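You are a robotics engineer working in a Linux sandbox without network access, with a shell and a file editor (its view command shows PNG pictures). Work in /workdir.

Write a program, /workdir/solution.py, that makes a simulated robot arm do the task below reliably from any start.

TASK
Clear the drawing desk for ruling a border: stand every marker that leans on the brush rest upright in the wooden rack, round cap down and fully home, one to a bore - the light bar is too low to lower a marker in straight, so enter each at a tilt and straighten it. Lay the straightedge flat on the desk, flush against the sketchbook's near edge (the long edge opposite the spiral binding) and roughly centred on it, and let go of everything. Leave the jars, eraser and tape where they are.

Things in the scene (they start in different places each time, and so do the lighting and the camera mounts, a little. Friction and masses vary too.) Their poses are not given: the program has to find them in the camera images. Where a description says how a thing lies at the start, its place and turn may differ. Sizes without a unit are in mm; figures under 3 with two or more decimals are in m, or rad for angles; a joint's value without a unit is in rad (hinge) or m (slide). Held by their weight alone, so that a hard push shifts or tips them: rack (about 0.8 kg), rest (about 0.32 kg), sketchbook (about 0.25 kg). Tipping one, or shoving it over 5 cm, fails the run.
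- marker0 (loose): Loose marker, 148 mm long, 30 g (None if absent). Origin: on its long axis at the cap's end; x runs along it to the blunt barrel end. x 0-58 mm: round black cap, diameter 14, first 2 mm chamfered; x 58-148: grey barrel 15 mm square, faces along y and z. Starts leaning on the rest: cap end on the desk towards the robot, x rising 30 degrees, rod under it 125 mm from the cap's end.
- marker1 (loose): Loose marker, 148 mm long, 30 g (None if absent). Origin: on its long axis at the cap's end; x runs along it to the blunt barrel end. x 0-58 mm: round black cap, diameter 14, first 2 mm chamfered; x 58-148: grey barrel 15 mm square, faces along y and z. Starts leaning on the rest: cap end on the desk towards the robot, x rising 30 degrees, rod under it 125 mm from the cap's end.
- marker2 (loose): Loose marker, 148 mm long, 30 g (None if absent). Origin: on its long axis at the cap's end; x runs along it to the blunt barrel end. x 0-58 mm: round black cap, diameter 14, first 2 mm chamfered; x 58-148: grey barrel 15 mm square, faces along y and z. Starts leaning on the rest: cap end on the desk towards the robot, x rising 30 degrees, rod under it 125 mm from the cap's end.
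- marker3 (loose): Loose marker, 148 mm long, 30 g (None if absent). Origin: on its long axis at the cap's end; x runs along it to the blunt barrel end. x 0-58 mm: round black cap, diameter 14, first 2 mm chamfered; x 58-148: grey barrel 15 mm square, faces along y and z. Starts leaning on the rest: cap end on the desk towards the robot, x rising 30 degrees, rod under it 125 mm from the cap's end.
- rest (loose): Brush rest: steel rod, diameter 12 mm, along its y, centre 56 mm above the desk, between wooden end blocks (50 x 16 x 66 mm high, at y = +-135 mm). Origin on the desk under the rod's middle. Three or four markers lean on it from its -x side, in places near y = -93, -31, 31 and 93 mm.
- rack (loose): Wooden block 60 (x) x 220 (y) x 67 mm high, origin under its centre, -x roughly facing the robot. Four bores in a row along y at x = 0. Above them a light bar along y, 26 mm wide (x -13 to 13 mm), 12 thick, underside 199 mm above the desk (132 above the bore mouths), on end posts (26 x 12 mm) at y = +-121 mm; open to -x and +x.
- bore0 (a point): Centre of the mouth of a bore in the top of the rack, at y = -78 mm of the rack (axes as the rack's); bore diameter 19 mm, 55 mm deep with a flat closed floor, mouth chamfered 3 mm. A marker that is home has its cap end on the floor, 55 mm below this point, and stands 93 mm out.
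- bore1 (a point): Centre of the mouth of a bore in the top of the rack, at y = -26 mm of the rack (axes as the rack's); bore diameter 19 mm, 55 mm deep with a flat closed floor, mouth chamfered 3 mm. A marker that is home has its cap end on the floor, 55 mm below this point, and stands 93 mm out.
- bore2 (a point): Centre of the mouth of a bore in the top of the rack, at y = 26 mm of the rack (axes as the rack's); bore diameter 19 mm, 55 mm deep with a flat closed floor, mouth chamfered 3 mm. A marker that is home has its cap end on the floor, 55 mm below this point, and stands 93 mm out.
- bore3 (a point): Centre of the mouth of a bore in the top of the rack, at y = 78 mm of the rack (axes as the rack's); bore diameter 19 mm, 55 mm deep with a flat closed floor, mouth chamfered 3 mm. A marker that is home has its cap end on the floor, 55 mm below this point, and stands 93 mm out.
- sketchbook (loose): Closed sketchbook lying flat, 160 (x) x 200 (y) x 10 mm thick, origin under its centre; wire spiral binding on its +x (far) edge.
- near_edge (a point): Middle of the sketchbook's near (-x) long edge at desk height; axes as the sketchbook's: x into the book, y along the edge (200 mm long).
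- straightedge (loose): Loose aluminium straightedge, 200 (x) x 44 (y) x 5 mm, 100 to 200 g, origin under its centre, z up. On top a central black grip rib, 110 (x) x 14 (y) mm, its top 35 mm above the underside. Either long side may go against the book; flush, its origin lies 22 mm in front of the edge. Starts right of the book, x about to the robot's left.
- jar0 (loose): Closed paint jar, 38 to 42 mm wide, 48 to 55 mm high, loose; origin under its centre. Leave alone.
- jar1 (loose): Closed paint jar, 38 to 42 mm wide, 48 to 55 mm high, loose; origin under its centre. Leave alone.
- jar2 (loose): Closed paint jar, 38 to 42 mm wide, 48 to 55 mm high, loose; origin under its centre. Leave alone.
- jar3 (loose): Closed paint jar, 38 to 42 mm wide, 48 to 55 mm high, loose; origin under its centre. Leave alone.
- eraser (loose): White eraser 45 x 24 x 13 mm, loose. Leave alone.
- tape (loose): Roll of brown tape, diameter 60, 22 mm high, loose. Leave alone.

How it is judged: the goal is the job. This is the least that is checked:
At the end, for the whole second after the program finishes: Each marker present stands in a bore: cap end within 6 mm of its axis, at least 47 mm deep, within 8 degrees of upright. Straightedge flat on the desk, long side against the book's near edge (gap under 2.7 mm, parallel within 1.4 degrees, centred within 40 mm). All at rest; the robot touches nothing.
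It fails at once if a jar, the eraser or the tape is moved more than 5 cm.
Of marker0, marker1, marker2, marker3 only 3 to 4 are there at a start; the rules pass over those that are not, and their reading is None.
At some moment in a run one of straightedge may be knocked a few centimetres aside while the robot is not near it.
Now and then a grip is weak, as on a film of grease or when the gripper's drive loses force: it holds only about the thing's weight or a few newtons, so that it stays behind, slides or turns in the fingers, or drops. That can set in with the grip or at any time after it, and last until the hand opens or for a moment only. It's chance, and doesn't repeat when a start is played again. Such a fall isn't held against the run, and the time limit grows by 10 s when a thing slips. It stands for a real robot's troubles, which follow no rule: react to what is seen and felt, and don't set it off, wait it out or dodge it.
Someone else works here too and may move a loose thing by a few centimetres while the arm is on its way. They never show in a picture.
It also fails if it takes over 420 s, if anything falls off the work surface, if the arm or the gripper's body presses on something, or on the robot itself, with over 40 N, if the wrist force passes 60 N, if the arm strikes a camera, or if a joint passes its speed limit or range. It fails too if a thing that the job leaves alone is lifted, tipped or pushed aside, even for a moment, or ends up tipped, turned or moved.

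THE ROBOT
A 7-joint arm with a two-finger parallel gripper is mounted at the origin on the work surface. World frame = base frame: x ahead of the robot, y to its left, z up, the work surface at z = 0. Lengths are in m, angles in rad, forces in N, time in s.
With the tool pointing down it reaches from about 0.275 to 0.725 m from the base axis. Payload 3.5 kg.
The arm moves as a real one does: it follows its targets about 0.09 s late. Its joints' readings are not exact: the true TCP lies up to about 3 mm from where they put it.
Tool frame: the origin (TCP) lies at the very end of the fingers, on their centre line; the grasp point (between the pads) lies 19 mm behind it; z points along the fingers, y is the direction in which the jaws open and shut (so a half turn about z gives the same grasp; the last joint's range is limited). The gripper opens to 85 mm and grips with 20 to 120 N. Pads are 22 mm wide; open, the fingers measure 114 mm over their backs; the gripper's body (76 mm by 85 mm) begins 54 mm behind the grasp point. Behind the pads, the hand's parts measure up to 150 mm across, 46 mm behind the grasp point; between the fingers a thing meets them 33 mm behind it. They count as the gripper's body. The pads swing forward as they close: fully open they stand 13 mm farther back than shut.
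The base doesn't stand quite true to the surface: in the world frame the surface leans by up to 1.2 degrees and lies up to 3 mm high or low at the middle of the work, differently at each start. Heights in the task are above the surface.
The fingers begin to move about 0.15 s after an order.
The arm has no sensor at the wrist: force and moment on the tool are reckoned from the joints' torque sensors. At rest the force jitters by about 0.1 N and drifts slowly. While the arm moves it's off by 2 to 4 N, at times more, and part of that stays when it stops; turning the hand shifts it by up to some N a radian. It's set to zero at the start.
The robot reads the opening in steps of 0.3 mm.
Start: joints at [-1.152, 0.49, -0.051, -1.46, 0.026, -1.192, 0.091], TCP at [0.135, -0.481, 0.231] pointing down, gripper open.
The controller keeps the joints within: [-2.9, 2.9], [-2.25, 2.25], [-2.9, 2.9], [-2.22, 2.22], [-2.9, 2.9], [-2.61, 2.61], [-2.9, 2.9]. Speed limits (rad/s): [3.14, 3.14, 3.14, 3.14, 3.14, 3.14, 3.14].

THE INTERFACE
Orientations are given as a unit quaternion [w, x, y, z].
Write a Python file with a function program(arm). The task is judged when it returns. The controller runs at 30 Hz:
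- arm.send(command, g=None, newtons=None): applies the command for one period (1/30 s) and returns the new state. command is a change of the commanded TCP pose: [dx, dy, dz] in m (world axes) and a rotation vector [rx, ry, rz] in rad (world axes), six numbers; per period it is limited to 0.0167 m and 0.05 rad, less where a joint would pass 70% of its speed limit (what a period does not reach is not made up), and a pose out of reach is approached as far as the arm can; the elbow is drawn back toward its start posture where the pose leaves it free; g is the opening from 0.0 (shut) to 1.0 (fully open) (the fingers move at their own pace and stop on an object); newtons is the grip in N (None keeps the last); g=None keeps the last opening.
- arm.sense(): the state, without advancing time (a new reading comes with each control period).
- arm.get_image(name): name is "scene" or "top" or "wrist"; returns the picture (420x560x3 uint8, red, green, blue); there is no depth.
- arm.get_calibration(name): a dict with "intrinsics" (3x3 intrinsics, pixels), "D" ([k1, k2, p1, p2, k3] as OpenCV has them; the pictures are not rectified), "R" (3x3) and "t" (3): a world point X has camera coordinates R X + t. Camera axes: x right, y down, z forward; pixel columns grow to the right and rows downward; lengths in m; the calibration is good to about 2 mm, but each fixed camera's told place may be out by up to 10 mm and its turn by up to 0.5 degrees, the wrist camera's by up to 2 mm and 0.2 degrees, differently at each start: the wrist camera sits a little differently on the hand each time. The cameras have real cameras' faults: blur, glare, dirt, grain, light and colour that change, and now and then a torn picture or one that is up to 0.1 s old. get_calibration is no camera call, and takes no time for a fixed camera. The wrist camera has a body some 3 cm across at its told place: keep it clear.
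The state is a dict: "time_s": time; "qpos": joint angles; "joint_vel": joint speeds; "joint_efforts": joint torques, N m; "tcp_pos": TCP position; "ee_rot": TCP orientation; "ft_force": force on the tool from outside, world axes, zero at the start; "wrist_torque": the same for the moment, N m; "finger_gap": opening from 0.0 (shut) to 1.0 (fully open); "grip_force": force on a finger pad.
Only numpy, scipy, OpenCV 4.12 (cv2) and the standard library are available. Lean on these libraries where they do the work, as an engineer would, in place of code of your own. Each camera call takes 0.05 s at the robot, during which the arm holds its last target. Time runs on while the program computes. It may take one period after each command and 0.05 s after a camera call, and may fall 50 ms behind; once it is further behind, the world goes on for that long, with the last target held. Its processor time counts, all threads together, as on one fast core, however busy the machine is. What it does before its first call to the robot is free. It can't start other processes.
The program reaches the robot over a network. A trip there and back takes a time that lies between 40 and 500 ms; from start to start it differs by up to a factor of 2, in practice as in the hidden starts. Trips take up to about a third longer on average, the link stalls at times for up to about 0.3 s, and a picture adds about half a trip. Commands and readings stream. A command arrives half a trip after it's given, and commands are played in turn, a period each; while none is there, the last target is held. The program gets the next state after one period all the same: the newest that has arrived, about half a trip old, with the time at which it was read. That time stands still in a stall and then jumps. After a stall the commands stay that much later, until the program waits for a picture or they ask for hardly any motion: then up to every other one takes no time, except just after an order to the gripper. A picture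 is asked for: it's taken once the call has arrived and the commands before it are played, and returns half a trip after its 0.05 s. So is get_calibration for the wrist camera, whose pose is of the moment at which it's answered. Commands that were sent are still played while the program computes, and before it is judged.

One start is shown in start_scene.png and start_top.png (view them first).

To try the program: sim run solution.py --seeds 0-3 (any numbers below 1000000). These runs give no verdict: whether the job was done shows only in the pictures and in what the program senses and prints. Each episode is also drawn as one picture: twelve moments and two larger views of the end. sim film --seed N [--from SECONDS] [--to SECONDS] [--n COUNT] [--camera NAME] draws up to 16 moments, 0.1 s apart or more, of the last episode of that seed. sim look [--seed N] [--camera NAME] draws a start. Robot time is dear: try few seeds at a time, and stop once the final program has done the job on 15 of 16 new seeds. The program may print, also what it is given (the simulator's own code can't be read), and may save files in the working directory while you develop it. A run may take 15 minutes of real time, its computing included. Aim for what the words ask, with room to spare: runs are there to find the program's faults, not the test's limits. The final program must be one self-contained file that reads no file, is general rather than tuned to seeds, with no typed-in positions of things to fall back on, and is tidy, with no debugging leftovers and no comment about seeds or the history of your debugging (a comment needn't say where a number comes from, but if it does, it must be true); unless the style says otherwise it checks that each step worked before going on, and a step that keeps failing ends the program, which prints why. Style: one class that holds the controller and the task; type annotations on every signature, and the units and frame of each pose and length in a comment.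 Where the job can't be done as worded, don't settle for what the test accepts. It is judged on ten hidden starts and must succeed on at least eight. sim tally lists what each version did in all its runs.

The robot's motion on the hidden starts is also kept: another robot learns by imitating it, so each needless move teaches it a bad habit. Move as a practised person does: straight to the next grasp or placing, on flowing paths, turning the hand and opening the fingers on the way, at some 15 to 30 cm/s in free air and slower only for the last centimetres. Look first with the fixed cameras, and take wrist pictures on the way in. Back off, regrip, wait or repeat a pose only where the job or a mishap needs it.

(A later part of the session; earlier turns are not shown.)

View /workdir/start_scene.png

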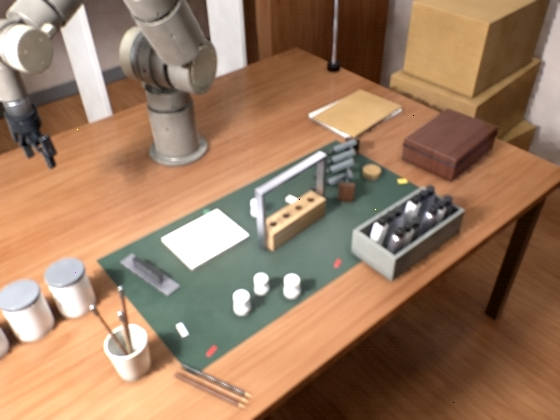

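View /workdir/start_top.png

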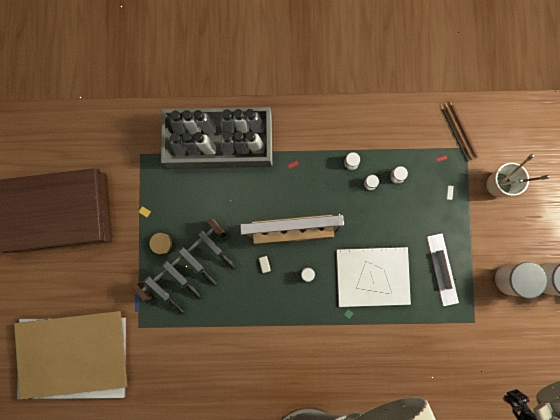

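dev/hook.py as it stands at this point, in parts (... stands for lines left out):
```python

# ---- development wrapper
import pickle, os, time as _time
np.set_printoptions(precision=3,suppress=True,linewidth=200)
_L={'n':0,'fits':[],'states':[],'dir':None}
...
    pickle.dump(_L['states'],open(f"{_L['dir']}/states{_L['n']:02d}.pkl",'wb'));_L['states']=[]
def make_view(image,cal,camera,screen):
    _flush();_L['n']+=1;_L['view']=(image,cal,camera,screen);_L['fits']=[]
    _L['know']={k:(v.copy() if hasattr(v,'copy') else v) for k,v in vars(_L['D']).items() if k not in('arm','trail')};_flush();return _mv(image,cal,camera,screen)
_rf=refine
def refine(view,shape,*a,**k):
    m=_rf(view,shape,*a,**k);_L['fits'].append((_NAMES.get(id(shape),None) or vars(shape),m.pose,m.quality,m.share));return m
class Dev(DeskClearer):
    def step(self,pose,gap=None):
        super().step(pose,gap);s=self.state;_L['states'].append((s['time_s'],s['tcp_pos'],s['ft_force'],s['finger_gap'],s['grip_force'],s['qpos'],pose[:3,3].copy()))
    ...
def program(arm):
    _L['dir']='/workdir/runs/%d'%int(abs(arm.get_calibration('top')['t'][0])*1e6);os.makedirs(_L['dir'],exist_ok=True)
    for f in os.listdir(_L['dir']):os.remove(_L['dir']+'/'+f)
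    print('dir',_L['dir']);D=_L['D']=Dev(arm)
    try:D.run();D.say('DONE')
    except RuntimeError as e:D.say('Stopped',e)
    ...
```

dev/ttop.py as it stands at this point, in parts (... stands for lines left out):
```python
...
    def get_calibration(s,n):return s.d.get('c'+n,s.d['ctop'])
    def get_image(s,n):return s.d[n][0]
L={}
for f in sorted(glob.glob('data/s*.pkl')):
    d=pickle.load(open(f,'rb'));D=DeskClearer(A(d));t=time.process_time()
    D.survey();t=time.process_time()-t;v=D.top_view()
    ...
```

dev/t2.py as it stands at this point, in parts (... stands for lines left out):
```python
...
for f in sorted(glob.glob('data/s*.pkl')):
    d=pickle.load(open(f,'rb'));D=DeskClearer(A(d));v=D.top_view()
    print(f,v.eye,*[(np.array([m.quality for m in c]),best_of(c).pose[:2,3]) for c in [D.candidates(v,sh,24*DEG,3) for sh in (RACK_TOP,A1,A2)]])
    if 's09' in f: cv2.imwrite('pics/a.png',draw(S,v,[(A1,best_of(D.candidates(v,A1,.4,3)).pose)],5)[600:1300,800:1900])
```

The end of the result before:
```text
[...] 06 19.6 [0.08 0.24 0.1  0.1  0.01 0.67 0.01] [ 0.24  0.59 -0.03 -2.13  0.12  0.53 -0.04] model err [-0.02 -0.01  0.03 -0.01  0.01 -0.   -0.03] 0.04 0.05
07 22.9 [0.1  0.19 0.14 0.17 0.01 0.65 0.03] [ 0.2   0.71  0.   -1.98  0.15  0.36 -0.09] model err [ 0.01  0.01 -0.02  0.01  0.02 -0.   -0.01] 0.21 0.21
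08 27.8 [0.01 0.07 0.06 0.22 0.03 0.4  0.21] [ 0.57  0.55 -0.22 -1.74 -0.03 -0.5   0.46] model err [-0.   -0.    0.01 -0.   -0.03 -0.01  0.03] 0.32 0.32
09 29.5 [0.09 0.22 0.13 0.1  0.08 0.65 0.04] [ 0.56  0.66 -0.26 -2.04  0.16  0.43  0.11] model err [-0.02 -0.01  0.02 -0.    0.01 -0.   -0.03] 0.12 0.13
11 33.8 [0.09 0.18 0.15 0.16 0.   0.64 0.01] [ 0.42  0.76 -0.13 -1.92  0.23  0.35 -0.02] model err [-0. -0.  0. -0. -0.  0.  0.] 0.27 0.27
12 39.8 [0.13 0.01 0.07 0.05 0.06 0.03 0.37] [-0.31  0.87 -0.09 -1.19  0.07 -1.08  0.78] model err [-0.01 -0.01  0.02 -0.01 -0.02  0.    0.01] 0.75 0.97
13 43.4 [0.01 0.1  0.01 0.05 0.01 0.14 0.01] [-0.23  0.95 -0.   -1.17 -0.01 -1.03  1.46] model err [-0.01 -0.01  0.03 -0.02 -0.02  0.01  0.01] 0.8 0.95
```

```bash
cd /workdir; cp solution.py dev/v1.py; cat > dev/p3.py <<'E'
# ---------------------------------------------------------------- the task

BORES = [shift(0, y * MM, 67 * MM) for y in (-78, -26, 26, 78)]  # mouths in the rack's frame, right to left
BORE_DEPTH = 55 * MM
# Way into a bore: depth of the cap's end (mm), tilt towards the robot (degrees), speed (m/s).
# The barrel's end stays in front of the light bar until it is low enough to swing in under it.
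ENTRY = [(-22, 13, FAST), (-6, 12.5, MEDIUM), (6, 12, SLOW), (15, 11, SLOW), (20, 8.5, SLOW), (25, 4.5, SLOW),
         (32, 1, SLOW), (53, 0, SLOW)]
# The hand's yaw (degrees, rack's frame) on entering and when home, in order of preference. Coming
# from the left gives the elbow room where the rack is close to the base.
ENTRY_YAWS = [(0, 0), (-12, -6), (-22, -6), (-22, -16), (-32, -10), (-32, -20), (-42, -14), (-42, -28), (12, 6)]
GRIP_ALONG = 80 * MM  # from the cap's end: on the barrel, at about the centre of mass
GRIP_DEPTH = 12 * MM  # how far the fingertips reach past the marker's axis
LEAN = shift(-69.3 * MM, 0, 5.1 * MM) @ turn("y", -30 * DEG)  # a leaning marker, from the desk under its grip
LEANING = placed(MARKER, LEAN)
LEAN_PLACE = -45.7 * MM  # x of that point of the desk in the rest's frame
SLOTS = np.array([-93, -31, 31, 93]) * MM  # y of the markers' places in the rest's frame
RULE_GRIP = shift(z=16 * MM) @ DOWN  # the hand in the straightedge's frame
FLUSH = shift(x=-102 * MM) @ turn("z", np.pi / 2)  # the straightedge in the book's frame when flush
NUDGE = 1.5 * MM  # how far the straightedge is slid on past touching the book, to close any gap
FULL_GAP, OPEN_GAP, RELEASE_GAP, HOLD_GAP = 85 * MM, 32 * MM, 24 * MM, 15 * MM  # finger openings
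GRIP_FORCE = 20.0  # light, so that a thing slides in the fingers before anything is overloaded
ON_DESK = 10, 10, 3, 0.5, 0.5, 5  # spread (mm, degrees) of a thing that stands on the desk
FIXED_HEIGHT = 10, 10, 0.2, 0.1, 0.1, 5  # the same where the picture says little about its height
ROOM, CLEAR = 0.03, 4 * MM  # a plan's margin is 1 with this much room in the joints (rad) and around the hand
ATTEMPTS = 5


def marker_grip(angle: float, depth: float = GRIP_DEPTH) -> Pose:
    """The hand in a marker's frame: fingers at `angle` (rad) to the way to the cap, `depth` (m) past the axis."""
    return shift(x=GRIP_ALONG) @ turn("y", np.pi / 2 - angle) @ DOWN @ shift(z=depth)


def in_bore(depth: float, tilt: float, yaw: float) -> Pose:
    """A marker in a bore's frame, the part of it that is inside centred (m, rad)."""
    middle = min(depth, depth / 2 + MM)
    return shift(z=-middle) @ turn("y", -tilt) @ turn("z", yaw) @ turn("y", -np.pi / 2) @ shift(x=middle - depth)


def approach(goal: Pose) -> list[Leg]:
    """Legs along the fingers onto the hand pose `goal` (world)."""
    return [(goal @ shift(z=-0.05), FAST), (goal @ shift(z=-0.012), MEDIUM), (goal, SLOW)]


def lift(start: Pose, height: float) -> list[Leg]:
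    """Legs straight up by `height` (m) from the hand pose `start` (world)."""
    return [(shift(z=0.012) @ start, MEDIUM), (shift(z=height) @ start, FAST)]


def off_rack(home: Pose) -> list[Leg]:
    """Legs that draw the open hand, from the pose `home` (world), off a marker in the rack. The hand
    dips as it goes, since backing straight out would fold the elbow beyond its limit."""
    return [(home @ shift(z=-0.03) @ turn("y", -7 * DEG), MEDIUM),
            (home @ shift(0.015, 0, -0.095) @ turn("y", -25 * DEG), FAST)]


def first_good(plans: Iterable[Plan]) -> Plan:
    """The first plan with a margin of 1, or else the one with the largest margin."""
    best = SimpleNamespace(margin=-np.inf)
    for plan in plans:
        if plan.margin >= 1:
            return plan
        best = max(best, plan, key=lambda p: p.margin)
    return best


def clearance(path: Array, gap: float, things: Sequence[Thing], load: Boxes = NO_BOXES) -> float:
    """Least distance (m) along a path between things and the hand, which is open by `gap` (m)
    and carries `load` (tool frame)."""
    hand = join([hand_boxes(gap), load])
    corners = box_points(hand)
    low, high = corners.min(axis=0) - 0.02, corners.max(axis=0) + 0.02
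    boxes = join(boxes_of(shape, pose) for shape, pose in things)
    points = np.concatenate([apply(pose, shape.points[::3]) for shape, pose in things])
    least = 1.0
    for pose in [path[0], *path[::-4]]:
        local = apply(inv(pose), points)
        near = ((local > low) & (local < high)).all(axis=1)
        least = min(least, distance(hand, local[near]), distance(boxes, apply(pose, corners)))
    return least


class DeskClearer:
    """Drives the arm and does the task. A step that keeps failing raises RuntimeError."""

    def __init__(self, arm: Any) -> None:
        self.arm = arm
        self.lens: dict = arm.get_calibration("wrist")
        self.state: dict = arm.sense()
        self.target: Pose = self.hand()  # the commanded hand pose, world
        self.camera: Pose = inv(self.target) @ camera_pose(self.lens)  # the wrist camera, tool frame
        self.departure: list[Leg] = []  # the way off what the hand is at; the next travel begins with it
        self.trail: list[Pose] = []  # hand poses (world) of the last move
        self.desk_matrix: Array = np.zeros((3, 3))  # normal equations of the desk's plane,
        self.desk_vector: Array = np.zeros(3)  # z = a x + b y + c (m, world)
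        self.note_desk(shift(x=0.5), 4 * MM, 1 * DEG)
        self.overview: View = self.top_view()
        self.top_error: Pose | None = None  # takes places seen from the top to where the wrist camera sees them
        self.rack: Pose = np.eye(4)  # as last seen, world
        self.rest: Pose = np.eye(4)  # as last seen, world
        self.clutter: list[Thing] = []  # the other things on the desk, once they are needed
        self.count: int = 3  # markers known to be present
        self.waiting: list[Pose] = []  # markers on the rest, world, right to left
        self.standing: dict[int, Pose] = {}  # markers that are home, by bore, in the rack's frame
        self.lost_at: list[Array] = []  # places (m, world) where markers left the hand, latest first

    # ------------------------------------------------------------ controller

    def hand(self) -> Pose:
        """The measured hand pose, world."""
        pose = shift(*self.state["tcp_pos"])
        pose[:3, :3] = Rotation.from_quat(self.state["ee_rot"], scalar_first=True).as_matrix()
        return pose

    def gap(self) -> float:
        """The measured opening, m."""
        return self.state["finger_gap"] * FULL_GAP

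    def empty(self) -> bool:
        """Whether the closed fingers have nothing between them."""
        return self.gap() < 9 * MM

    def step(self, pose: Pose, gap: float | None = None) -> None:
        """Command a hand pose (world), and perhaps an opening (m), for one period."""
        self.state = self.arm.send(motion(self.target, pose), None if gap is None else gap / FULL_GAP,
                                   None if gap is None else GRIP_FORCE)
        self.target = pose

    def hold(self, limit: float, done: Callable[[], bool] = lambda: False) -> None:
        """Hold still for `limit` s or until `done`."""
        for _ in range(round(limit / PERIOD)):
            if done():
                return
            self.step(self.target)

    def move(self, legs: Sequence[Leg], gap: float | None = None, gap_at: float = 0.0,
             carrying: bool = False, force_limit: float = 20.0) -> bool:
        """Run along the legs, ordering an opening (m) `gap_at` s into the move (negative: before its
        end). Stops and returns False at an unexpected force (N) or if what is carried is lost."""
        path = trajectory(self.target, legs)
        haste = rehearse(self.state["qpos"], path).speed / JOINT_SPEED
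        if haste > 1:
            path = trajectory(self.target, legs, 1 / min(haste, 2))
        order = min(round(gap_at / PERIOD), len(path) - 1) % len(path)
        forces = [self.state["ft_force"]] * 3
        self.trail = [self.target]
        for k, pose in enumerate(path):
            self.step(pose, gap if k == order else None)
            self.trail.append(pose)
            forces.append(self.state["ft_force"])
            if np.linalg.norm(np.mean(forces[-3:], axis=0) - np.median(forces[-45:], axis=0)) > force_limit:
                return False
            if carrying and self.empty():
                speed = to_twist(inv(self.trail[-2]) @ pose)
                for share in (0.75, 0.5, 0.25):
                    self.step(self.target @ from_twist(share * speed))
                return False
        return True

    def way_back(self) -> list[Leg]:
        """Legs that retrace the last move."""
        return [(pose, MEDIUM) for pose in self.trail[-2:0:-4] + self.trail[:1]]

    def travel(self, goal: Pose, gap: float = OPEN_GAP) -> None:
        """Take the empty hand to `goal` (world), opening it to `gap` (m) on the way."""
        start = self.departure[-1][0] if self.departure else self.target
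        legs, self.departure = self.departure + self.route(start, goal), []
        if not self.move(legs, gap, 0.9):
            self.move(self.way_back()[:4])
            raise RuntimeError("the hand ran into something in free air")

    def grasp(self, legs: Sequence[Leg]) -> bool:
        """Move onto a thing and close the fingers as the hand arrives. If it is not held then,
        open again and leave the way back as the departure."""
        if self.move(legs, gap=0.0, gap_at=-0.15, force_limit=12):
            self.hold(1.5, lambda: self.state["grip_force"] > GRIP_FORCE / 2 or self.empty())
            if not self.empty() and self.gap() < HOLD_GAP + 3 * MM:
                return True
        self.departure = self.way_back()
        self.release(OPEN_GAP)
        return False

    def release(self, gap: float) -> None:
        """Open to `gap` (m) and give the fingers time to come off the thing."""
        self.step(self.target, gap)
        self.hold(0.2)

    # ------------------------------------------------------------ looking

    def top_view(self) -> View:
        calibration = self.arm.get_calibration("top")
        return make_view(self.arm.get_image("top"), calibration, camera_pose(calibration), NO_BOXES)

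    def wrist_view(self, settle: float = 0.13) -> View:
        """A wrist picture after `settle` s at rest. Moves that follow count from the measured pose."""
        self.hold(settle)
        image = self.arm.get_image("wrist")
        self.state = self.arm.sense()
        self.target = self.hand()
        frames, halves = hand_boxes(self.gap())
        fingers = self.target @ frames[3:], halves[3:] + MM
        return make_view(image, self.lens, self.target @ self.camera, fingers)

    def note_desk(self, pose: Pose, height_error: float = 1.5 * MM, tilt_error: float = 0.6 * DEG) -> None:
        """Add the pose (world) of a thing that stands on the desk to the estimate of its plane."""
        rows = np.array([[pose[0, 3], pose[1, 3], 1], [1, 0, 0], [0, 1, 0]])
        weighted = rows.T / np.array([height_error, tilt_error, tilt_error]) ** 2
        self.desk_matrix += weighted @ rows
        self.desk_vector += weighted @ [pose[2, 3], -pose[0, 2], -pose[1, 2]]

    def on_desk(self, pose: Pose) -> Pose:
        """The pose (world) flat on the desk with the same place and heading."""
        a, b, c = np.linalg.solve(self.desk_matrix, self.desk_vector)
        x, y = pose[:2, 3]
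        return shift(x, y, a * x + b * y + c) @ turn("x", b) @ turn("y", -a) @ turn("z", heading(pose))

    def levelled(self, pose: Pose) -> Pose:
        """The pose (world) parallel to the desk with the same origin and heading."""
        flat = self.on_desk(pose)
        flat[2, 3] = pose[2, 3]
        return flat

    def survey(self) -> None:
        """Find the rack, the rest and its markers in the top camera's picture."""
        for _ in range(ATTEMPTS):
            rack = seen_from_top(self.overview, RACK_TOP, 24 * DEG, 2)[0]
            rests = [(match, self.leaning_markers(self.overview, match.pose))
                     for match in seen_from_top(self.overview, REST, 48 * DEG, 2) if match.quality > 0.22]
            rests = [(rest, markers) for rest, markers in rests if len(markers) > 1]
            if rack.quality > 0.45 and rests:
                rest, markers = max(rests, key=lambda r: r[0].quality + 0.2 * len(r[1]))
                self.rack, self.rest, self.waiting = rack.pose, rest.pose, markers
                return
            self.overview = self.top_view()
        raise RuntimeError("the rack or the rest with its markers is not in the top picture")

    @staticmethod
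    def leaning_markers(view: View, rest: Pose) -> list[Pose]:
        """The markers (world) that lean on the rest (world), right to left."""
        poses = [rest @ shift(x=LEAN_PLACE) @ turn("z", a * DEG) for a in (-6, -3, 0, 3, 6)]
        matches = []
        for slot in SLOTS:
            offsets = np.outer(slot + np.arange(-32, 33) * MM, rest[:3, 1])
            matches += [refine(view, LEANING, pose, FIXED_HEIGHT, reaches=(4, 2, 2))
                        for pose in search(view, LEANING, poses, offsets, 4 * MM, 1)]
        matches = distinct((m for m in matches if m.share > 0.5), 25 * MM)
        markers = [m.pose @ LEAN for m in matches if m.quality > max(0.25, 0.55 * matches[0].quality)]
        return sorted(markers, key=lambda pose: (inv(rest) @ pose)[1, 3])

    def see_rest(self, view: View) -> list[Pose]:
        """Update the rest and the markers on it from a wrist picture; returns those (world) that it shows."""
        rest = locate(view, REST, self.on_desk(self.rest), 65 * MM, 12 * DEG, ON_DESK)
        if rest.quality < 0.3:
            return []
        self.note_desk(rest.pose)
        base = self.levelled(rest.pose)
        if self.top_error is None:
            self.top_error = shift(*np.clip(base[:2, 3] - self.rest[:2, 3], -0.02, 0.02))
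            self.rack = self.on_desk(self.top_error @ self.rack)
        seen = self.leaning_markers(view, base)
        earlier = [base @ inv(self.rest) @ pose for pose in self.waiting]
        unseen = [pose for pose in earlier if outline(view, MARKER, pose, NO_BOXES).share < 0.85
                  and all(np.linalg.norm(pose[:3, 3] - other[:3, 3]) > 35 * MM for other in seen)]
        self.rest = base
        self.waiting = sorted(seen + unseen, key=lambda pose: (inv(base) @ pose)[1, 3])
        self.count = min(len(BORES), max(self.count, len(self.standing) + len(self.waiting)))
        return seen

    def see_rack(self, view: View, held: Boxes = NO_BOXES) -> bool:
        """Update the rack from a wrist picture, looking past what is `held` (world)."""
        screen = join([held] + [boxes_of(MARKER, self.rack @ pose) for pose in self.standing.values()])
        rack = locate(view, RACK, self.on_desk(self.rack), 65 * MM, 12 * DEG, ON_DESK, screen)
        if rack.quality < 0.45:
            return False
        self.note_desk(rack.pose)
        self.rack = rack.pose
        return True

    def see_held(self, view: View, shape: Shape, grip: Pose, screen: Boxes = NO_BOXES) -> Pose | None:
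        """The hand's pose in the held thing's frame, which was `grip`; None if the thing is not seen."""
        pads = shift(z=-GRIP_DEPTH)
        pivot, held = self.target @ pads, placed(shape, inv(grip @ pads))
        match = refine(view, held, pivot, (0.7, 2, 0.7, 0.2, 0.4, 0.2), screen, (8, 5, 3, 2))
        if match.quality < 0.55:  # it may have slid or turned between the pads
            poses = [pivot @ turn("y", a * DEG) for a in range(-45, 46, 3)]
            offsets = np.mgrid[-40:41:2, -2:3:2, -22:23:2].reshape(3, -1).T * MM @ pivot[:3, :3].T
            slipped = best_of(refine(view, held, pose, (4, 2, 4, 0.2, 4, 0.2), screen, (8, 6, 4, 3, 2))
                              for pose in search(view, held, poses, offsets, 2 * MM, 4, screen, 6 * MM))
            if slipped.quality > match.quality + 0.08:
                match = slipped
        return grip @ pads @ inv(match.pose) @ self.target if match.quality > 0.3 else None

    def see_in_bore(self, view: View, bore: int) -> Pose | None:
        """The pose (bore's frame) of a marker that is in a bore, home or not."""
        mouth = self.rack @ BORES[bore]
        leans = [(0, 0)] + [(tilt, way) for tilt in (3, 5.5, 11) for way in range(0, 360, 30)]
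        poses = [mouth @ turn("z", way * DEG) @ in_bore(0, tilt * DEG, (spin - way) * DEG)
                 for tilt, way in leans for spin in range(-45, 45, 15)]
        offsets = np.mgrid[-2:3:2, -2:3:2, -56:-8:2].reshape(3, -1).T * MM
        screen = join(boxes_of(shape, pose) for shape, pose in self.obstacles())
        match = best_of(refine(view, MARKER, pose, (3, 1, 1, 8, 2, 2), screen)
                        for pose in search(view, MARKER, poses, offsets, 3 * MM, 4, screen, 5 * MM))
        return inv(mouth) @ match.pose if match.quality > 0.36 else None

    def see_stray(self, view: View, near: Array) -> Pose | None:
        """The pose (world) of a marker that lies about near a place (m, world), flat or propped up."""
        screen = join(boxes_of(shape, pose) for shape, pose in self.obstacles())
        known = self.waiting + [self.rack @ pose for pose in self.standing.values()]
        desk, matches = self.on_desk(shift(*near)), []
        lies = [(0, 0), (0, 10), (0, 67), (25, 0), (-25, 0), (12, 0), (-12, 0), (38, 0), (-38, 0)]
        for pitch, floor in lies:  # degrees; mm above the desk
            height = floor * MM + 7.4 * MM * np.cos(pitch * DEG) + 74 * MM * abs(np.sin(pitch * DEG))
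            lie = shift(z=height) @ turn("y", -pitch * DEG) @ shift(x=-74 * MM)
            shape, spread = placed(MARKER, lie), (10, 10, 3, 8, 6, 5) if pitch else (10, 10, 0.5, 0.3, 0.5, 5)
            poses = [desk @ turn("z", a * DEG) for a in range(0, 360, 5)]
            for pose in search(view, shape, poses, grid(0.2, 4 * MM) @ desk[:3, :3].T, 6 * MM, 8):
                match = refine(view, shape, pose, spread, screen, (6, 4, 3, 3, 2, 2))
                match.pose = match.pose @ lie
                middle = apply(match.pose, (0.074, 0, 0))
                if match.share > 0.5 and all(np.linalg.norm(apply(k, (0.074, 0, 0)) - middle) > 0.012 for k in known):
                    matches.append(match)
            if matches and best_of(matches).quality > 0.48:
                break
        return best_of(matches).pose if matches and best_of(matches).quality > 0.33 else None

    # ------------------------------------------------------------ planning

    def obstacles(self, without: Pose | None = None) -> list[Thing]:
        """What the hand must keep clear of, apart from the marker `without`."""
        markers = self.waiting + [self.rack @ pose for pose in self.standing.values()]
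        return [(RACK, self.rack), (REST, self.rest), *((MARKER, pose) for pose in markers if pose is not without),
                *self.clutter]

    def map_clutter(self) -> None:
        """Find the jars, the tape and the eraser in the first top picture."""
        if not self.clutter:
            for shape, swing, most in ((JAR, 0, 5), (TAPE, 0, 1), (ERASER, 88 * DEG, 3)):
                self.clutter += [(shape, self.on_desk(self.top_error @ match.pose))
                                 for match in seen_from_top(self.overview, shape, swing, most + 1)[:most]
                                 if match.quality > 0.45]

    def route(self, start: Pose, goal: Pose) -> list[Leg]:
        """Legs through free air between two hand poses (world), passing in front of the rack."""
        line = apply(inv(self.rack), np.linspace(start[:3, 3], goal[:3, 3], 20))
        close = (line[:, 0] > -0.075) & (np.abs(line[:, 1]) < 0.21) & (line[:, 2] < 0.235)
        if not close[1:-1].any():
            return [(goal, FAST)]
        legs = [(shift(*self.rack[:3, 0] * (-0.11 - x)) @ pose, FAST)
                for pose, x in ((start, line[0, 0]), (goal, line[-1, 0])) if x > -0.1]
        return legs + [(goal, FAST)]

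    def free_bore(self) -> int:
        return min(set(range(len(BORES))) - set(self.standing))

    def rack_lookout(self, yaw: float) -> Pose:
        """The hand pose (world) on the way to the next bore from which the wrist camera sees the rack."""
        mouth = self.rack @ BORES[self.free_bore()]
        return mouth @ turn("z", yaw) @ shift(-0.11, 0, 0.12) @ turn("y", -35 * DEG) @ DOWN

    def entries(self, start: Pose, joints: Array, grip: Pose, things: Sequence[Thing], look: bool) -> Iterator[Plan]:
        """Ways to put the held marker into the next bore from the hand pose `start` (world)."""
        mouth = self.rack @ BORES[self.free_bore()]
        for yaws in np.array(ENTRY_YAWS) * DEG:
            legs = [(mouth @ in_bore(depth * MM, tilt * DEG, np.interp(depth, (15, 53), yaws)) @ grip, speed)
                    for depth, tilt, speed in ENTRY]
            lookout, out = self.rack_lookout(yaws[0]), off_rack(legs[-1][0])
            margin = rehearse(joints, trajectory(start, [(lookout, FAST)] * look + legs + out)).room / ROOM
            if margin > 0:
                margin = min(margin, clearance(trajectory(legs[0][0], legs[1:]), HOLD_GAP, things) / CLEAR,
                             clearance(trajectory(legs[-1][0], out), RELEASE_GAP, things) / CLEAR)
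            yield SimpleNamespace(margin=margin, legs=legs, lookout=lookout)

    def picks(self, marker: Pose, angles: Sequence[float], for_rack: bool) -> Iterator[Plan]:
        """Ways to take a marker (world) at `angles` (degrees), if `for_rack` so that it can be put home."""
        things = self.obstacles(marker)
        marker = marker @ turn("x", -np.arctan2(marker[2, 1], marker[2, 2]))  # the pads will square it up
        height = apply(inv(self.on_desk(marker)) @ marker, (GRIP_ALONG, 0, 0))[2]
        for angle in angles:
            axes = (marker @ marker_grip(angle * DEG))[2, :3]
            depth = min(GRIP_DEPTH, (height - 2.5 * MM - 11 * MM * abs(axes[0])) / max(-axes[2], 0.1))
            grip = marker_grip(angle * DEG, depth)
            if angle == -90:  # the hand the other way round
                grip = marker_grip(np.pi / 2, min(GRIP_DEPTH, height - 2.5 * MM)) @ turn("z", np.pi)
            goal = marker @ grip
            legs, up = approach(goal), lift(goal, max(0.03, 0.135 - goal[2, 3]))
            if self.target[2, 3] > 0.17:  # turn the hand before it gets down among the things
                legs.insert(0, (shift(z=max(0.0, 0.15 - legs[0][0][2, 3])) @ legs[0][0], FAST))
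            path = trajectory(self.target, legs + up)
            rehearsal = rehearse(self.state["qpos"], path)
            plan = SimpleNamespace(margin=min(rehearsal.room / ROOM, clearance(path, OPEN_GAP, things) / CLEAR),
                                   grip=grip, legs=legs, lift=up, lookout=None)
            if for_rack and plan.margin > 0:
                entry = first_good(self.entries(path[-1], rehearsal.joints, grip, things, True))
                plan.margin, plan.lookout = min(plan.margin, entry.margin), entry.lookout
            yield plan

    def layings(self, grip: Pose) -> Iterator[Plan]:
        """Ways to lay the held marker on a free patch of the desk, handy for a new grip."""
        self.map_clutter()
        things = self.obstacles() + [(shape, self.on_desk(seen_from_top(self.overview, shape, swing, 1)[0].pose))
                                     for shape, swing in ((BOOK, 24 * DEG), (RULE, 88 * DEG))]
        boxes = join(boxes_of(shape, pose) for shape, pose in things)
        spots = [p for p in grid(0.5, 0.03) if p[0] > 0.3 and np.linalg.norm(p) > 0.36]
        spots.sort(key=lambda p: 0.1 * np.linalg.norm(p - self.target[:3, 3]) - min(distance(boxes, p[None]), 0.13))
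        angle = np.arctan2(grip[0, 0], -grip[0, 2])  # between the fingers and the way to the cap
        flipped = angle < 0
        pitch = 0.0 if flipped else np.clip(angle - np.pi / 2, -35 * DEG, 20 * DEG)
        load = boxes_of(MARKER, inv(grip))
        points = box_points(join([load, hand_boxes(HOLD_GAP)]))
        for spot, yaw in itertools.product(spots[:6], (90, -90) if flipped else (0, 45, -45)):
            goal = shift(*spot) @ turn("z", np.arctan2(spot[1], spot[0]) + yaw * DEG) @ turn("y", -pitch) @ DOWN
            goal[2, 3] += 3 * MM - apply(inv(self.on_desk(goal)) @ goal, points)[:, 2].min()
            above = shift(z=max(0.05, 0.16 - goal[2, 3])) @ goal
            legs = self.route(self.target, above) + [(shift(z=0.02) @ goal, FAST), (goal, SLOW)]
            path = trajectory(self.target, legs)
            yield SimpleNamespace(legs=legs, margin=min(rehearse(self.state["qpos"], path).room / ROOM,
                                                        clearance(path[10:], OPEN_GAP, things, load) / (3 * CLEAR)))

    # ------------------------------------------------------------ markers

    def next_leaning(self) -> Pose | None:
        """Go above the next marker on the rest and return its pose (world) as seen from there."""
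        self.travel(self.on_desk(self.waiting[0]) @ shift(0.055, 0, 0.13) @ DOWN)
        for _ in range(2):
            seen = self.see_rest(self.wrist_view())
            if seen:
                return seen[0]
        self.waiting = self.waiting[1:]
        return None

    def next_stray(self) -> Pose | None:
        """Search from above for a marker that is neither home nor known to be on the rest."""
        self.map_clutter()
        places = self.lost_at[:1] + [self.rest[:3, 3], apply(self.rack, (-0.08, 0, 0))] + self.lost_at[1:2]
        for place in places:
            bearing = np.arctan2(place[1], place[0])
            reach = np.clip(np.hypot(*place[:2]) - 0.06, 0.36, 0.62)
            start = self.departure[-1][0] if self.departure else self.target
            self.departure.append((shift(z=max(0.0, 0.17 - start[2, 3])) @ start, FAST))
            self.travel(turn("z", bearing) @ shift(reach, 0, 0.25) @ turn("y", -10 * DEG) @ DOWN, FULL_GAP)
            view = self.wrist_view()
            if outline(view, REST, self.rest, NO_BOXES).share > 0.5:
                self.see_rest(view)
            if len(self.standing) + len(self.waiting) >= self.count:
                return None
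            marker = self.see_stray(view, apply(turn("z", bearing), (reach + 0.04, 0, 0)))
            if marker is not None:
                self.step(self.target, OPEN_GAP)
                return marker
        raise RuntimeError("a marker is missing and cannot be found on the desk")

    def lose_marker(self) -> None:
        """Note where the marker left the hand."""
        print("A marker has slipped out of the fingers.")
        self.lost_at.insert(0, self.hand()[:3, 3])

    def set_down(self, grip: Pose) -> None:
        """Lay down a marker that is held (hand in its frame) in a way that does not suit the rack."""
        print("Laying a marker down for a new grip.")
        plan = first_good(self.layings(grip))
        if plan.margin <= 0:
            raise RuntimeError("there is no room to lay a marker down")
        self.move(plan.legs, carrying=True, force_limit=12)
        self.release(OPEN_GAP)
        self.lost_at.insert(0, self.hand()[:3, 3])
        self.departure = [(self.target @ shift(z=-0.04), MEDIUM)]

    def take_marker(self, marker: Pose) -> Pose | None:
        """Take a marker (world) to the rack's lookout; returns the hand's pose in its frame."""
        plan = first_good(self.picks(marker, (60, 54, 66, 48, 72, 78), True))
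        if plan.margin <= 0:
            plan = first_good(self.picks(marker, (75, 90, -90, 60, 105), False))
        if plan.margin <= 0:
            raise RuntimeError("a marker lies where the hand cannot get at it")
        if not self.grasp(plan.legs):
            return None
        self.waiting = [pose for pose in self.waiting if pose is not marker]
        onward = [] if plan.lookout is None else self.route(plan.lift[-1][0], plan.lookout)
        if not self.move(plan.lift + onward, carrying=True):
            if not self.empty():
                raise RuntimeError("the carried marker ran into something")
            self.lose_marker()
            if np.linalg.norm((self.lost_at[0] - plan.legs[-1][0][:3, 3])[:2]) < 0.015 and marker[2, 0] > 0.4:
                self.waiting.insert(0, marker)  # it has most likely stayed on the rest
            return None
        if plan.lookout is None:
            self.set_down(plan.grip)
            return None
        return plan.grip

    def seated(self, grip: Pose) -> bool:
        """Whether the wrist camera shows the held marker (hand in its frame) well down in the next bore."""
        for _ in range(2):
            view = self.wrist_view(0.07)
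            rack = refine(view, RACK, self.rack, (4, 4, 1, 0.5, 0.5, 1),
                          boxes_of(MARKER, self.target @ inv(grip)), (10, 6, 4, 2))
            seen = self.see_held(view, MARKER, grip, boxes_of(RACK, rack.pose))
            if seen is not None and rack.quality > 0.35:
                marker = inv(rack.pose @ BORES[self.free_bore()]) @ self.target @ inv(seen)
                at_mouth = apply(marker, (-marker[2, 3] / marker[2, 0], 0, 0))
                return marker[2, 3] < -35 * MM and np.linalg.norm(at_mouth) < 8 * MM and marker[2, 0] > np.cos(9 * DEG)
        return False

    def note_home(self) -> None:
        self.standing[self.free_bore()] = BORES[self.free_bore()] @ in_bore(BORE_DEPTH, 0, 0)

    def insert_marker(self, grip: Pose) -> None:
        """From the rack's lookout, put the held marker (hand in its frame) home, or down if that fails."""
        tries = 0
        for _ in range(ATTEMPTS):
            view = self.wrist_view()
            if self.empty():
                self.lose_marker()
                return
            seen = self.see_held(view, MARKER, grip)
            if seen is None or not self.see_rack(view, boxes_of(MARKER, self.target @ inv(seen))):
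                continue
            grip = seen
            plan = first_good(self.entries(self.target, self.state["qpos"], grip, self.obstacles(), False))
            if plan.margin <= 0 or tries == 2 or not 62 * MM < grip[0, 3] + GRIP_DEPTH < 135 * MM:
                break
            tries += 1
            self.move(plan.legs, carrying=True, force_limit=11)
            way_back = self.way_back()
            if not self.empty() and self.seated(grip):
                self.release(RELEASE_GAP)
                self.note_home()
                self.departure = off_rack(self.target)
                self.camera = shift(y=-0.7 * inv(grip)[1, 3]) @ self.camera  # a held marker is on the centre line
                return
            if self.empty():
                self.lose_marker()
                self.after_loss_at_rack()
                return
            print("A marker has not gone into its bore; backing out.")
            self.move(way_back, force_limit=30)
        self.set_down(grip)

    def after_loss_at_rack(self) -> None:
        """See whether a marker lost on the way in has dropped into its bore, and press it home if it sticks."""
        for _ in range(ATTEMPTS):
            self.release(OPEN_GAP)
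            if np.linalg.norm(self.target[:3, 3] - self.rack_lookout(0)[:3, 3]) > 0.08:
                self.departure = off_rack(self.target)
            self.travel(self.rack_lookout(0))
            view = self.wrist_view()
            self.see_rack(view)
            marker = self.see_in_bore(view, self.free_bore())
            if marker is None:
                return
            if marker[2, 3] < -BORE_DEPTH + 6 * MM:
                self.note_home()
                return
            spin = np.arctan2(marker[0, 1], marker[1, 1])
            marker, grip = marker @ turn("x", spin), marker_grip(54 * DEG)
            mouth = self.rack @ BORES[self.free_bore()]
            if self.grasp(approach(mouth @ marker @ grip)):
                self.move([(mouth @ in_bore(depth * MM, tilt * DEG, 0) @ grip, speed) for depth, tilt, speed in ENTRY
                           if depth * MM > -marker[2, 3]], force_limit=11)
        raise RuntimeError("a marker is stuck in the mouth of its bore")

    def shelve_markers(self) -> None:
        """Put every marker home."""
        self.count = max(self.count, len(self.waiting))
        while len(self.standing) < self.count:
            home = len(self.standing)
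            for _ in range(2 * ATTEMPTS):
                missing = len(self.standing) + len(self.waiting) < self.count and self.top_error is not None
                marker = self.next_stray() if missing or not self.waiting else self.next_leaning()
                grip = None if marker is None else self.take_marker(marker)
                if grip is not None:
                    self.insert_marker(grip)
                if len(self.standing) > home:
                    break
            else:
                raise RuntimeError("a marker could not be put home")

    # ------------------------------------------------------------ straightedge

    def see_rule(self, near: Pose) -> Pose | None:
        """The straightedge's pose (world) from a wrist picture; it may lie partly on the book."""
        for _ in range(2):
            view = self.wrist_view()
            match = locate(view, RULE, self.on_desk(near), 70 * MM, 30 * DEG, (10, 10, 5, 2, 1, 5))
            if match.quality > 0.4:
                flat = inv(self.on_desk(match.pose)) @ match.pose
                return self.levelled(match.pose) if flat[2, 2] > np.cos(2.5 * DEG) else match.pose
        return None

    def find_rule(self) -> tuple[Pose, Pose]:
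        """Go above the straightedge; returns its pose and the book's (world)."""
        view = self.top_view()
        book = best_of(seen_from_top(v, BOOK, 24 * DEG, 1)[0] for v in [view])
        if book.quality < 0.7:
            book = best_of([book, seen_from_top(self.overview, BOOK, 24 * DEG, 1)[0]])
        for match in seen_from_top(view, RULE, 88 * DEG, 2)[:3]:
            near = self.on_desk(self.top_error @ match.pose)
            if np.linalg.norm(near[:2, 3] - self.rack[:2, 3]) < 0.16:  # the light bar looks alike
                continue
            self.travel(near @ shift(-0.01, 0, 0.135) @ DOWN)
            rule = self.see_rule(near)
            if rule is not None:
                return rule, self.on_desk(self.top_error @ book.pose)
        raise RuntimeError("the straightedge cannot be found")

    def carries(self, start: Pose, book: Pose) -> Iterator[Plan]:
        """Ways to take the straightedge from the hand pose `start` to just before the book (world)."""
        self.map_clutter()
        sides = [book @ FLUSH @ turn("z", a) for a in (0, np.pi)]
        sides.sort(key=lambda side: -side[:3, 0] @ start[:3, 0])
        for side, height in itertools.product(sides, (0.045, 0.085)):
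            lookout = shift(*book[:3, 0] * -0.03) @ shift(z=height) @ side @ RULE_GRIP
            legs = lift(start, height) + [(lookout, FAST)]
            path = trajectory(start, legs + [(side @ RULE_GRIP, FAST)])
            margin = min(rehearse(self.state["qpos"], path).room / ROOM,
                         clearance(path[12:], HOLD_GAP, self.obstacles(), boxes_of(RULE, inv(RULE_GRIP))) / (3 * CLEAR))
            yield SimpleNamespace(margin=margin, legs=legs, place=inv(book) @ side)

    def place_rule(self, book: Pose, place: Pose) -> Pose:
        """Lay the held straightedge at `place` in the frame of the book, which is near `book` (world).
        Returns the book's pose as seen."""
        for _ in range(ATTEMPTS):
            view = self.wrist_view()
            grip = self.see_held(view, RULE, RULE_GRIP)
            if self.empty():
                return book
            held = boxes_of(RULE, self.target @ inv(RULE_GRIP if grip is None else grip))
            match = locate(view, BOOK, book, 70 * MM, 15 * DEG, ON_DESK, held)
            if grip is not None and match.quality > 0.4:
                self.note_desk(match.pose)
                book = self.on_desk(match.pose)
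                stages = [(-0.012, 0.025, FAST), (-0.008, 0.004, MEDIUM), (NUDGE, 0.002, 0.03), (NUDGE, 0, 0.02)]
                self.move([(self.on_desk(book @ shift(x=x) @ place) @ shift(z=z) @ grip, speed)
                           for x, z, speed in stages], carrying=True, force_limit=12)
                return book
        raise RuntimeError("the sketchbook or the held straightedge cannot be seen")

    def is_flush(self, book: Pose) -> tuple[bool, Pose | None, Pose]:
        """Check the laid straightedge from above; also returns its pose and the book's (world)."""
        rule = self.see_rule(self.target @ inv(RULE_GRIP))
        if rule is None:
            return False, None, book
        match = locate(self.view, BOOK, book, 50 * MM, 10 * DEG, ON_DESK, boxes_of(RULE, rule))
        if match.quality > 0.35:
            book = self.levelled(match.pose)
        seen = inv(book) @ rule
        gaps = [-0.102 - apply(seen, (x, 0, 0))[0] for x in (-0.1, 0.1)]
        flush = max(np.abs(gaps)) < 2.2 * MM and abs(seen[1, 3]) < 0.02 and seen[2, 3] < 3.5 * MM
        return flush, rule, book

    def lay_rule(self) -> None:
        """Lay the straightedge flush against the book's near edge and let go of it."""
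        rule, book = self.find_rule()
        self.note_desk(rule)
        for _ in range(ATTEMPTS):
            if rule is None:
                self.travel(self.rack_side())
                rule, book = self.find_rule()
            goal = rule @ RULE_GRIP
            plan = first_good(self.carries(goal, book))
            if self.grasp(approach(goal)):
                if self.move(plan.legs, carrying=True):
                    book = self.place_rule(book, plan.place)
                elif not self.empty():
                    raise RuntimeError("the carried straightedge ran into something")
                self.release(OPEN_GAP)
            self.departure = [(shift(z=0.015) @ self.target, MEDIUM)]
            self.travel(self.on_desk(self.target) @ shift(-0.01, 0, 0.115) @ DOWN)
            flush, rule, book = self.is_flush(book)
            if flush:
                return
            print("The straightedge is not flush; taking it again.")
        raise RuntimeError("the straightedge could not be laid flush")

    def rack_side(self) -> Pose:
        """A hand pose (world) at which the arm hides neither the book nor the straightedge from the top."""
        return shift(*apply(self.rack, (-0.16, 0.05, 0.17))) @ DOWN

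    def run(self) -> None:
        self.survey()
        self.shelve_markers()
        self.lay_rule()


def program(arm: Any) -> None:
    try:
        DeskClearer(arm).run()
    except RuntimeError as error:
        print(f"Stopped: {error}.")
E
python3 - <<'E'
s=open('dev/v1.py').read()
s=s[:s.index('# ---------------------------------------------------------------- the task')]+open('dev/p3.py').read()
def rep(a,b):
    global s
    assert s.count(a)==1,(s.count(a),a);s=s.replace(a,b)
rep("Leg = tuple","Thing = tuple[Shape, Pose]  # a shape and its pose (world)\nPlan = SimpleNamespace  # legs to move along, and a margin: 1 or more is ample, 0 or less is impossible\nLeg = tuple")
rep('''block((-55, 55), (-7, 7), (5, 35), DARK)])
''','''block((-55, 55), (-7, 7), (5, 34), VAGUE),
                   block((-55, 55), (-7, 7), (34, 35), DARK)])
JAR = make_shape([rod((0, 0, 0), (0, 0, 54), 21, VAGUE), rod((0, 0, 51), (0, 0, 52), 20, LIGHT)])
TAPE = make_shape([rod((0, 0, 0), (0, 0, 22), 30, WARM)])
ERASER = make_shape([block((-22.5, 22.5), (-12, 12), (0, 13), LIGHT)])
''')
rep('''def make_view(''','''def camera_pose(calibration: dict) -> Pose:
    """A camera's pose, world."""
    extrinsics = shift(*calibration["t"])
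    extrinsics[:3, :3] = calibration["R"]
    return inv(extrinsics)


def make_view(''')
rep('''    return max(matches, key=lambda match: match.quality)
''','''    return max(matches, key=lambda match: match.quality)


def distinct(matches: Iterable[Match], apart: float) -> list[Match]:
    """The matches, best first, without those within `apart` (m) of a better one."""
    kept: list[Match] = []
    for match in sorted(matches, key=lambda m: -m.quality):
        if all(np.linalg.norm(match.pose[:3, 3] - other.pose[:3, 3]) > apart for other in kept):
            kept.append(match)
    return kept


def seen_from_top(view: View, shape: Shape, swing: float, keep: int) -> list[Match]:
    """Likely poses, best first, of a thing anywhere before the robot that heads within `swing` (rad) of
    straight ahead. Three bands of the desk, seen at different slants, give `keep` candidates each."""
    area = grid(0.87, 6 * MM)
    poses = [turn("z", a) for a in np.arange(-swing, swing + DEG, 4 * DEG)]
    bands = [area[(area[:, 0] >= x) & (area[:, 0] < x + 0.16) & (np.abs(area[:, 1]) < 0.56)] for x in (0.33, 0.49, 0.65)]
    return distinct((refine(view, shape, pose, (10, 10, 0.2, 0.1, 0.1, 5), reaches=(4, 2, 2))
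                     for band in bands for pose in search(view, shape, poses, band, 6 * MM, keep)), 15 * MM)
''')
rep("def trajectory(start: Pose, legs: Sequence[Leg]) -> Array:","def trajectory(start: Pose, legs: Sequence[Leg], pace: float = 1.0) -> Array:")
rep('''    spans = np.maximum(np.linalg.norm(np.diff(poses[:, :3, 3], axis=0), axis=1) / speeds,
                       (rotations[1:] * rotations[:-1].inv()).magnitude() / np.minimum(5 * speeds, 1.0))
    times = np.r_[0, np.cumsum(spans + 1e-6)]''','''    turns = (rotations[1:] * rotations[:-1].inv()).as_rotvec() / TURN_RATES
    spans = np.maximum(np.linalg.norm(np.diff(poses[:, :3, 3], axis=0), axis=1) / speeds,
                       np.linalg.norm(turns, axis=1) / np.minimum(6.5 * speeds, 1.0))
    times = np.r_[0, np.cumsum(spans / pace + 1e-6)]''')
rep("START_JOINTS =","TURN_RATES = np.array([0.8, 0.8, 1.3])  # rad/s about the world's axes in free air\nJOINT_SPEED = 1.85  # rad/s, safely below the speed at which the controller cuts commands short\nSTART_JOINTS =")
i=s.index("def rehearse(");j=s.index("def box_points")
s=s[:i]+'''def rehearse(joints: Array, path: Array) -> SimpleNamespace:
    """Follow a path on the model of the arm. Returns the joints at its end, their top speed (rad/s) and
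    their room (rad) to a limit, to a straight elbow or to an elbow that sinks towards the desk."""
    room, speed, stride = np.inf, 0.0, 4
    for k, goal in enumerate(path[::-stride][::-1]):
        before = joints
        for pull in (stride, 0):
            pose, jacobian = kinematics(joints)
            drift = pull * ELBOW_PULL * (START_JOINTS - joints)
            error = motion(pose, goal) - jacobian @ drift
            joints = joints + drift + jacobian.T @ np.linalg.solve(jacobian @ jacobian.T + 1e-4 * np.eye(6), error)
        if k > 0:
            speed = max(speed, np.abs(joints - before).max() / (stride * PERIOD))
        room = min(room, np.min(JOINT_LIMITS - np.abs(joints)), -0.3 - joints[3], 1.8 - joints[1])
        if room < -0.2:
            break
    return SimpleNamespace(joints=joints, speed=speed, room=room)


'''+s[j:]
rep('''        return make_view(image, self.lens, self.target @ self.camera, fingers)''','''        self.view = make_view(image, self.lens, self.target @ self.camera, fingers)
        return self.view''')
rep("        self.top_error: Pose | None","        self.view: View = self.overview  # the latest wrist picture, once there is one\n        self.top_error: Pose | None")
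rep("best_of(seen_from_top(v, BOOK, 24 * DEG, 1)[0] for v in [view])","seen_from_top(view, BOOK, 24 * DEG, 1)[0]")
open('solution.py','w').write(s)

h=open('dev/hook.py').read()
h=h.replace("if k not in('arm','trail')","if k not in('arm','trail','view','overview')")
i=h.index("    def plan_pick");j=h.index("    def see_rack")
h=h[:i]+'''    def grasp(self,legs):
        r=super().grasp(legs);self.say('grasp',r,'gap',round(self.gap()*1e3,1),'N',round(self.state['grip_force']),'pitch',round(np.arcsin(self.target[2,0])/DEG),'w',len(self.waiting),'n',self.count);return r
    def see_held(self,view,shape,grip,*a,**k):
        n=len(_L['fits']);g=super().see_held(view,shape,grip,*a,**k)
        self.say('held',None if g is None else (to_twist(inv(grip)@g)/np.repeat([MM,DEG],3)).round(1),np.array([f[2] for f in _L['fits'][n:]]).round(2));return g
    def seated(self,grip):
        r=super().seated(grip);f=_L['fits'][0];self.say('seated',r,(to_twist(inv(self.rack)@f[1])/np.repeat([MM,DEG],3)).round(1),round(f[2],2));return r
    def is_flush(self,book):
        r=super().is_flush(book);self.say('flush',r[0],None if r[1] is None else (np.array([-0.102-apply(inv(r[2])@r[1],(x,0,0))[0] for x in(-.1,.1)]+list((inv(r[2])@r[1])[1:3,3]))*1e3).round(1),np.array([f[2] for f in _L['fits']]).round(2));return r
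    def see_stray(self,*a):
        r=super().see_stray(*a);self.say('stray',None if r is None else (r[:3,3],r[:3,0]),np.sort([f[2] for f in _L['fits'] if not isinstance(f[0],str)])[::-1][:6].round(2));return r
    def see_in_bore(self,*a):
        r=super().see_in_bore(*a);self.say('in_bore',None if r is None else (r[:3,3],r[:3,0]),np.array([f[2] for f in _L['fits'][-4:]]).round(2));return r
'''+h[j:]
h=h.replace("print('dir',_L['dir']);D=_L['D']=Dev(arm)","print('dir',_L['dir']);D=_L['D']=Dev.__new__(Dev);D.__init__(arm)")
h=h.replace("class Dev(",'''_fg=first_good
def first_good(plans):
    p=_fg(plans)
    if p.margin<1 and (hasattr(p,'grip') or plans.__name__!='entries' or sys._getframe(1).f_code.co_name!='picks'):print('   low margin',plans.__name__,round(p.margin,2))
    return p
class Dev(''').replace("import pickle, os,","import sys, pickle, os,")
open('dev/hook.py','w').write(h)
E
cat > dev/ttop.py <<'E'
import pickle,glob,time,sys;sys.path.insert(0,'.')
import solution as S
from solution import *
from draw import draw
np.set_printoptions(precision=2,suppress=True,linewidth=200)
class A:
    def __init__(s,d):s.d=d
    def sense(s):return s.d['s']
    def get_calibration(s,n):return s.d.get('c'+n,s.d['ctop'])
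    def get_image(s,n):return s.d[n][0]
L={};ims=[]
for f in sorted(glob.glob('data/s*.pkl')):
    d=pickle.load(open(f,'rb'));D=DeskClearer(A(d));t=time.process_time()
    D.survey();t=time.process_time()-t;v=D.overview;D.top_error=np.eye(4);t2=time.process_time();D.map_clutter();t2=time.process_time()-t2
    t3=time.process_time();r=seen_from_top(v,RULE,88*DEG,2);b=seen_from_top(v,BOOK,24*DEG,1);t3=time.process_time()-t3
    Q=lambda c,n:np.array([m.quality for m in c[:n]])
    print(f[5:8],len(D.waiting),'rule',Q(r,3),'book',Q(b,2),'jar',Q(seen_from_top(v,JAR,0,6),7),'tape',Q(seen_from_top(v,TAPE,0,2),2),'er',Q(seen_from_top(v,ERASER,1.5,4),4),round(t,2),round(t2,2),round(t3,2))
    ims.append(draw(S,v,D.obstacles()+[(RULE,r[0].pose),(BOOK,b[0].pose)])[230:690,210:990])
cv2.imwrite('pics/a.png',cv2.resize(np.vstack([np.hstack(ims[i:i+3]) for i in range(0,18,3)]),None,fx=.75,fy=.75,interpolation=cv2.INTER_AREA))
E
export OMP_NUM_THREADS=1 OPENBLAS_NUM_THREADS=1; python3 dev/ttop.py
```

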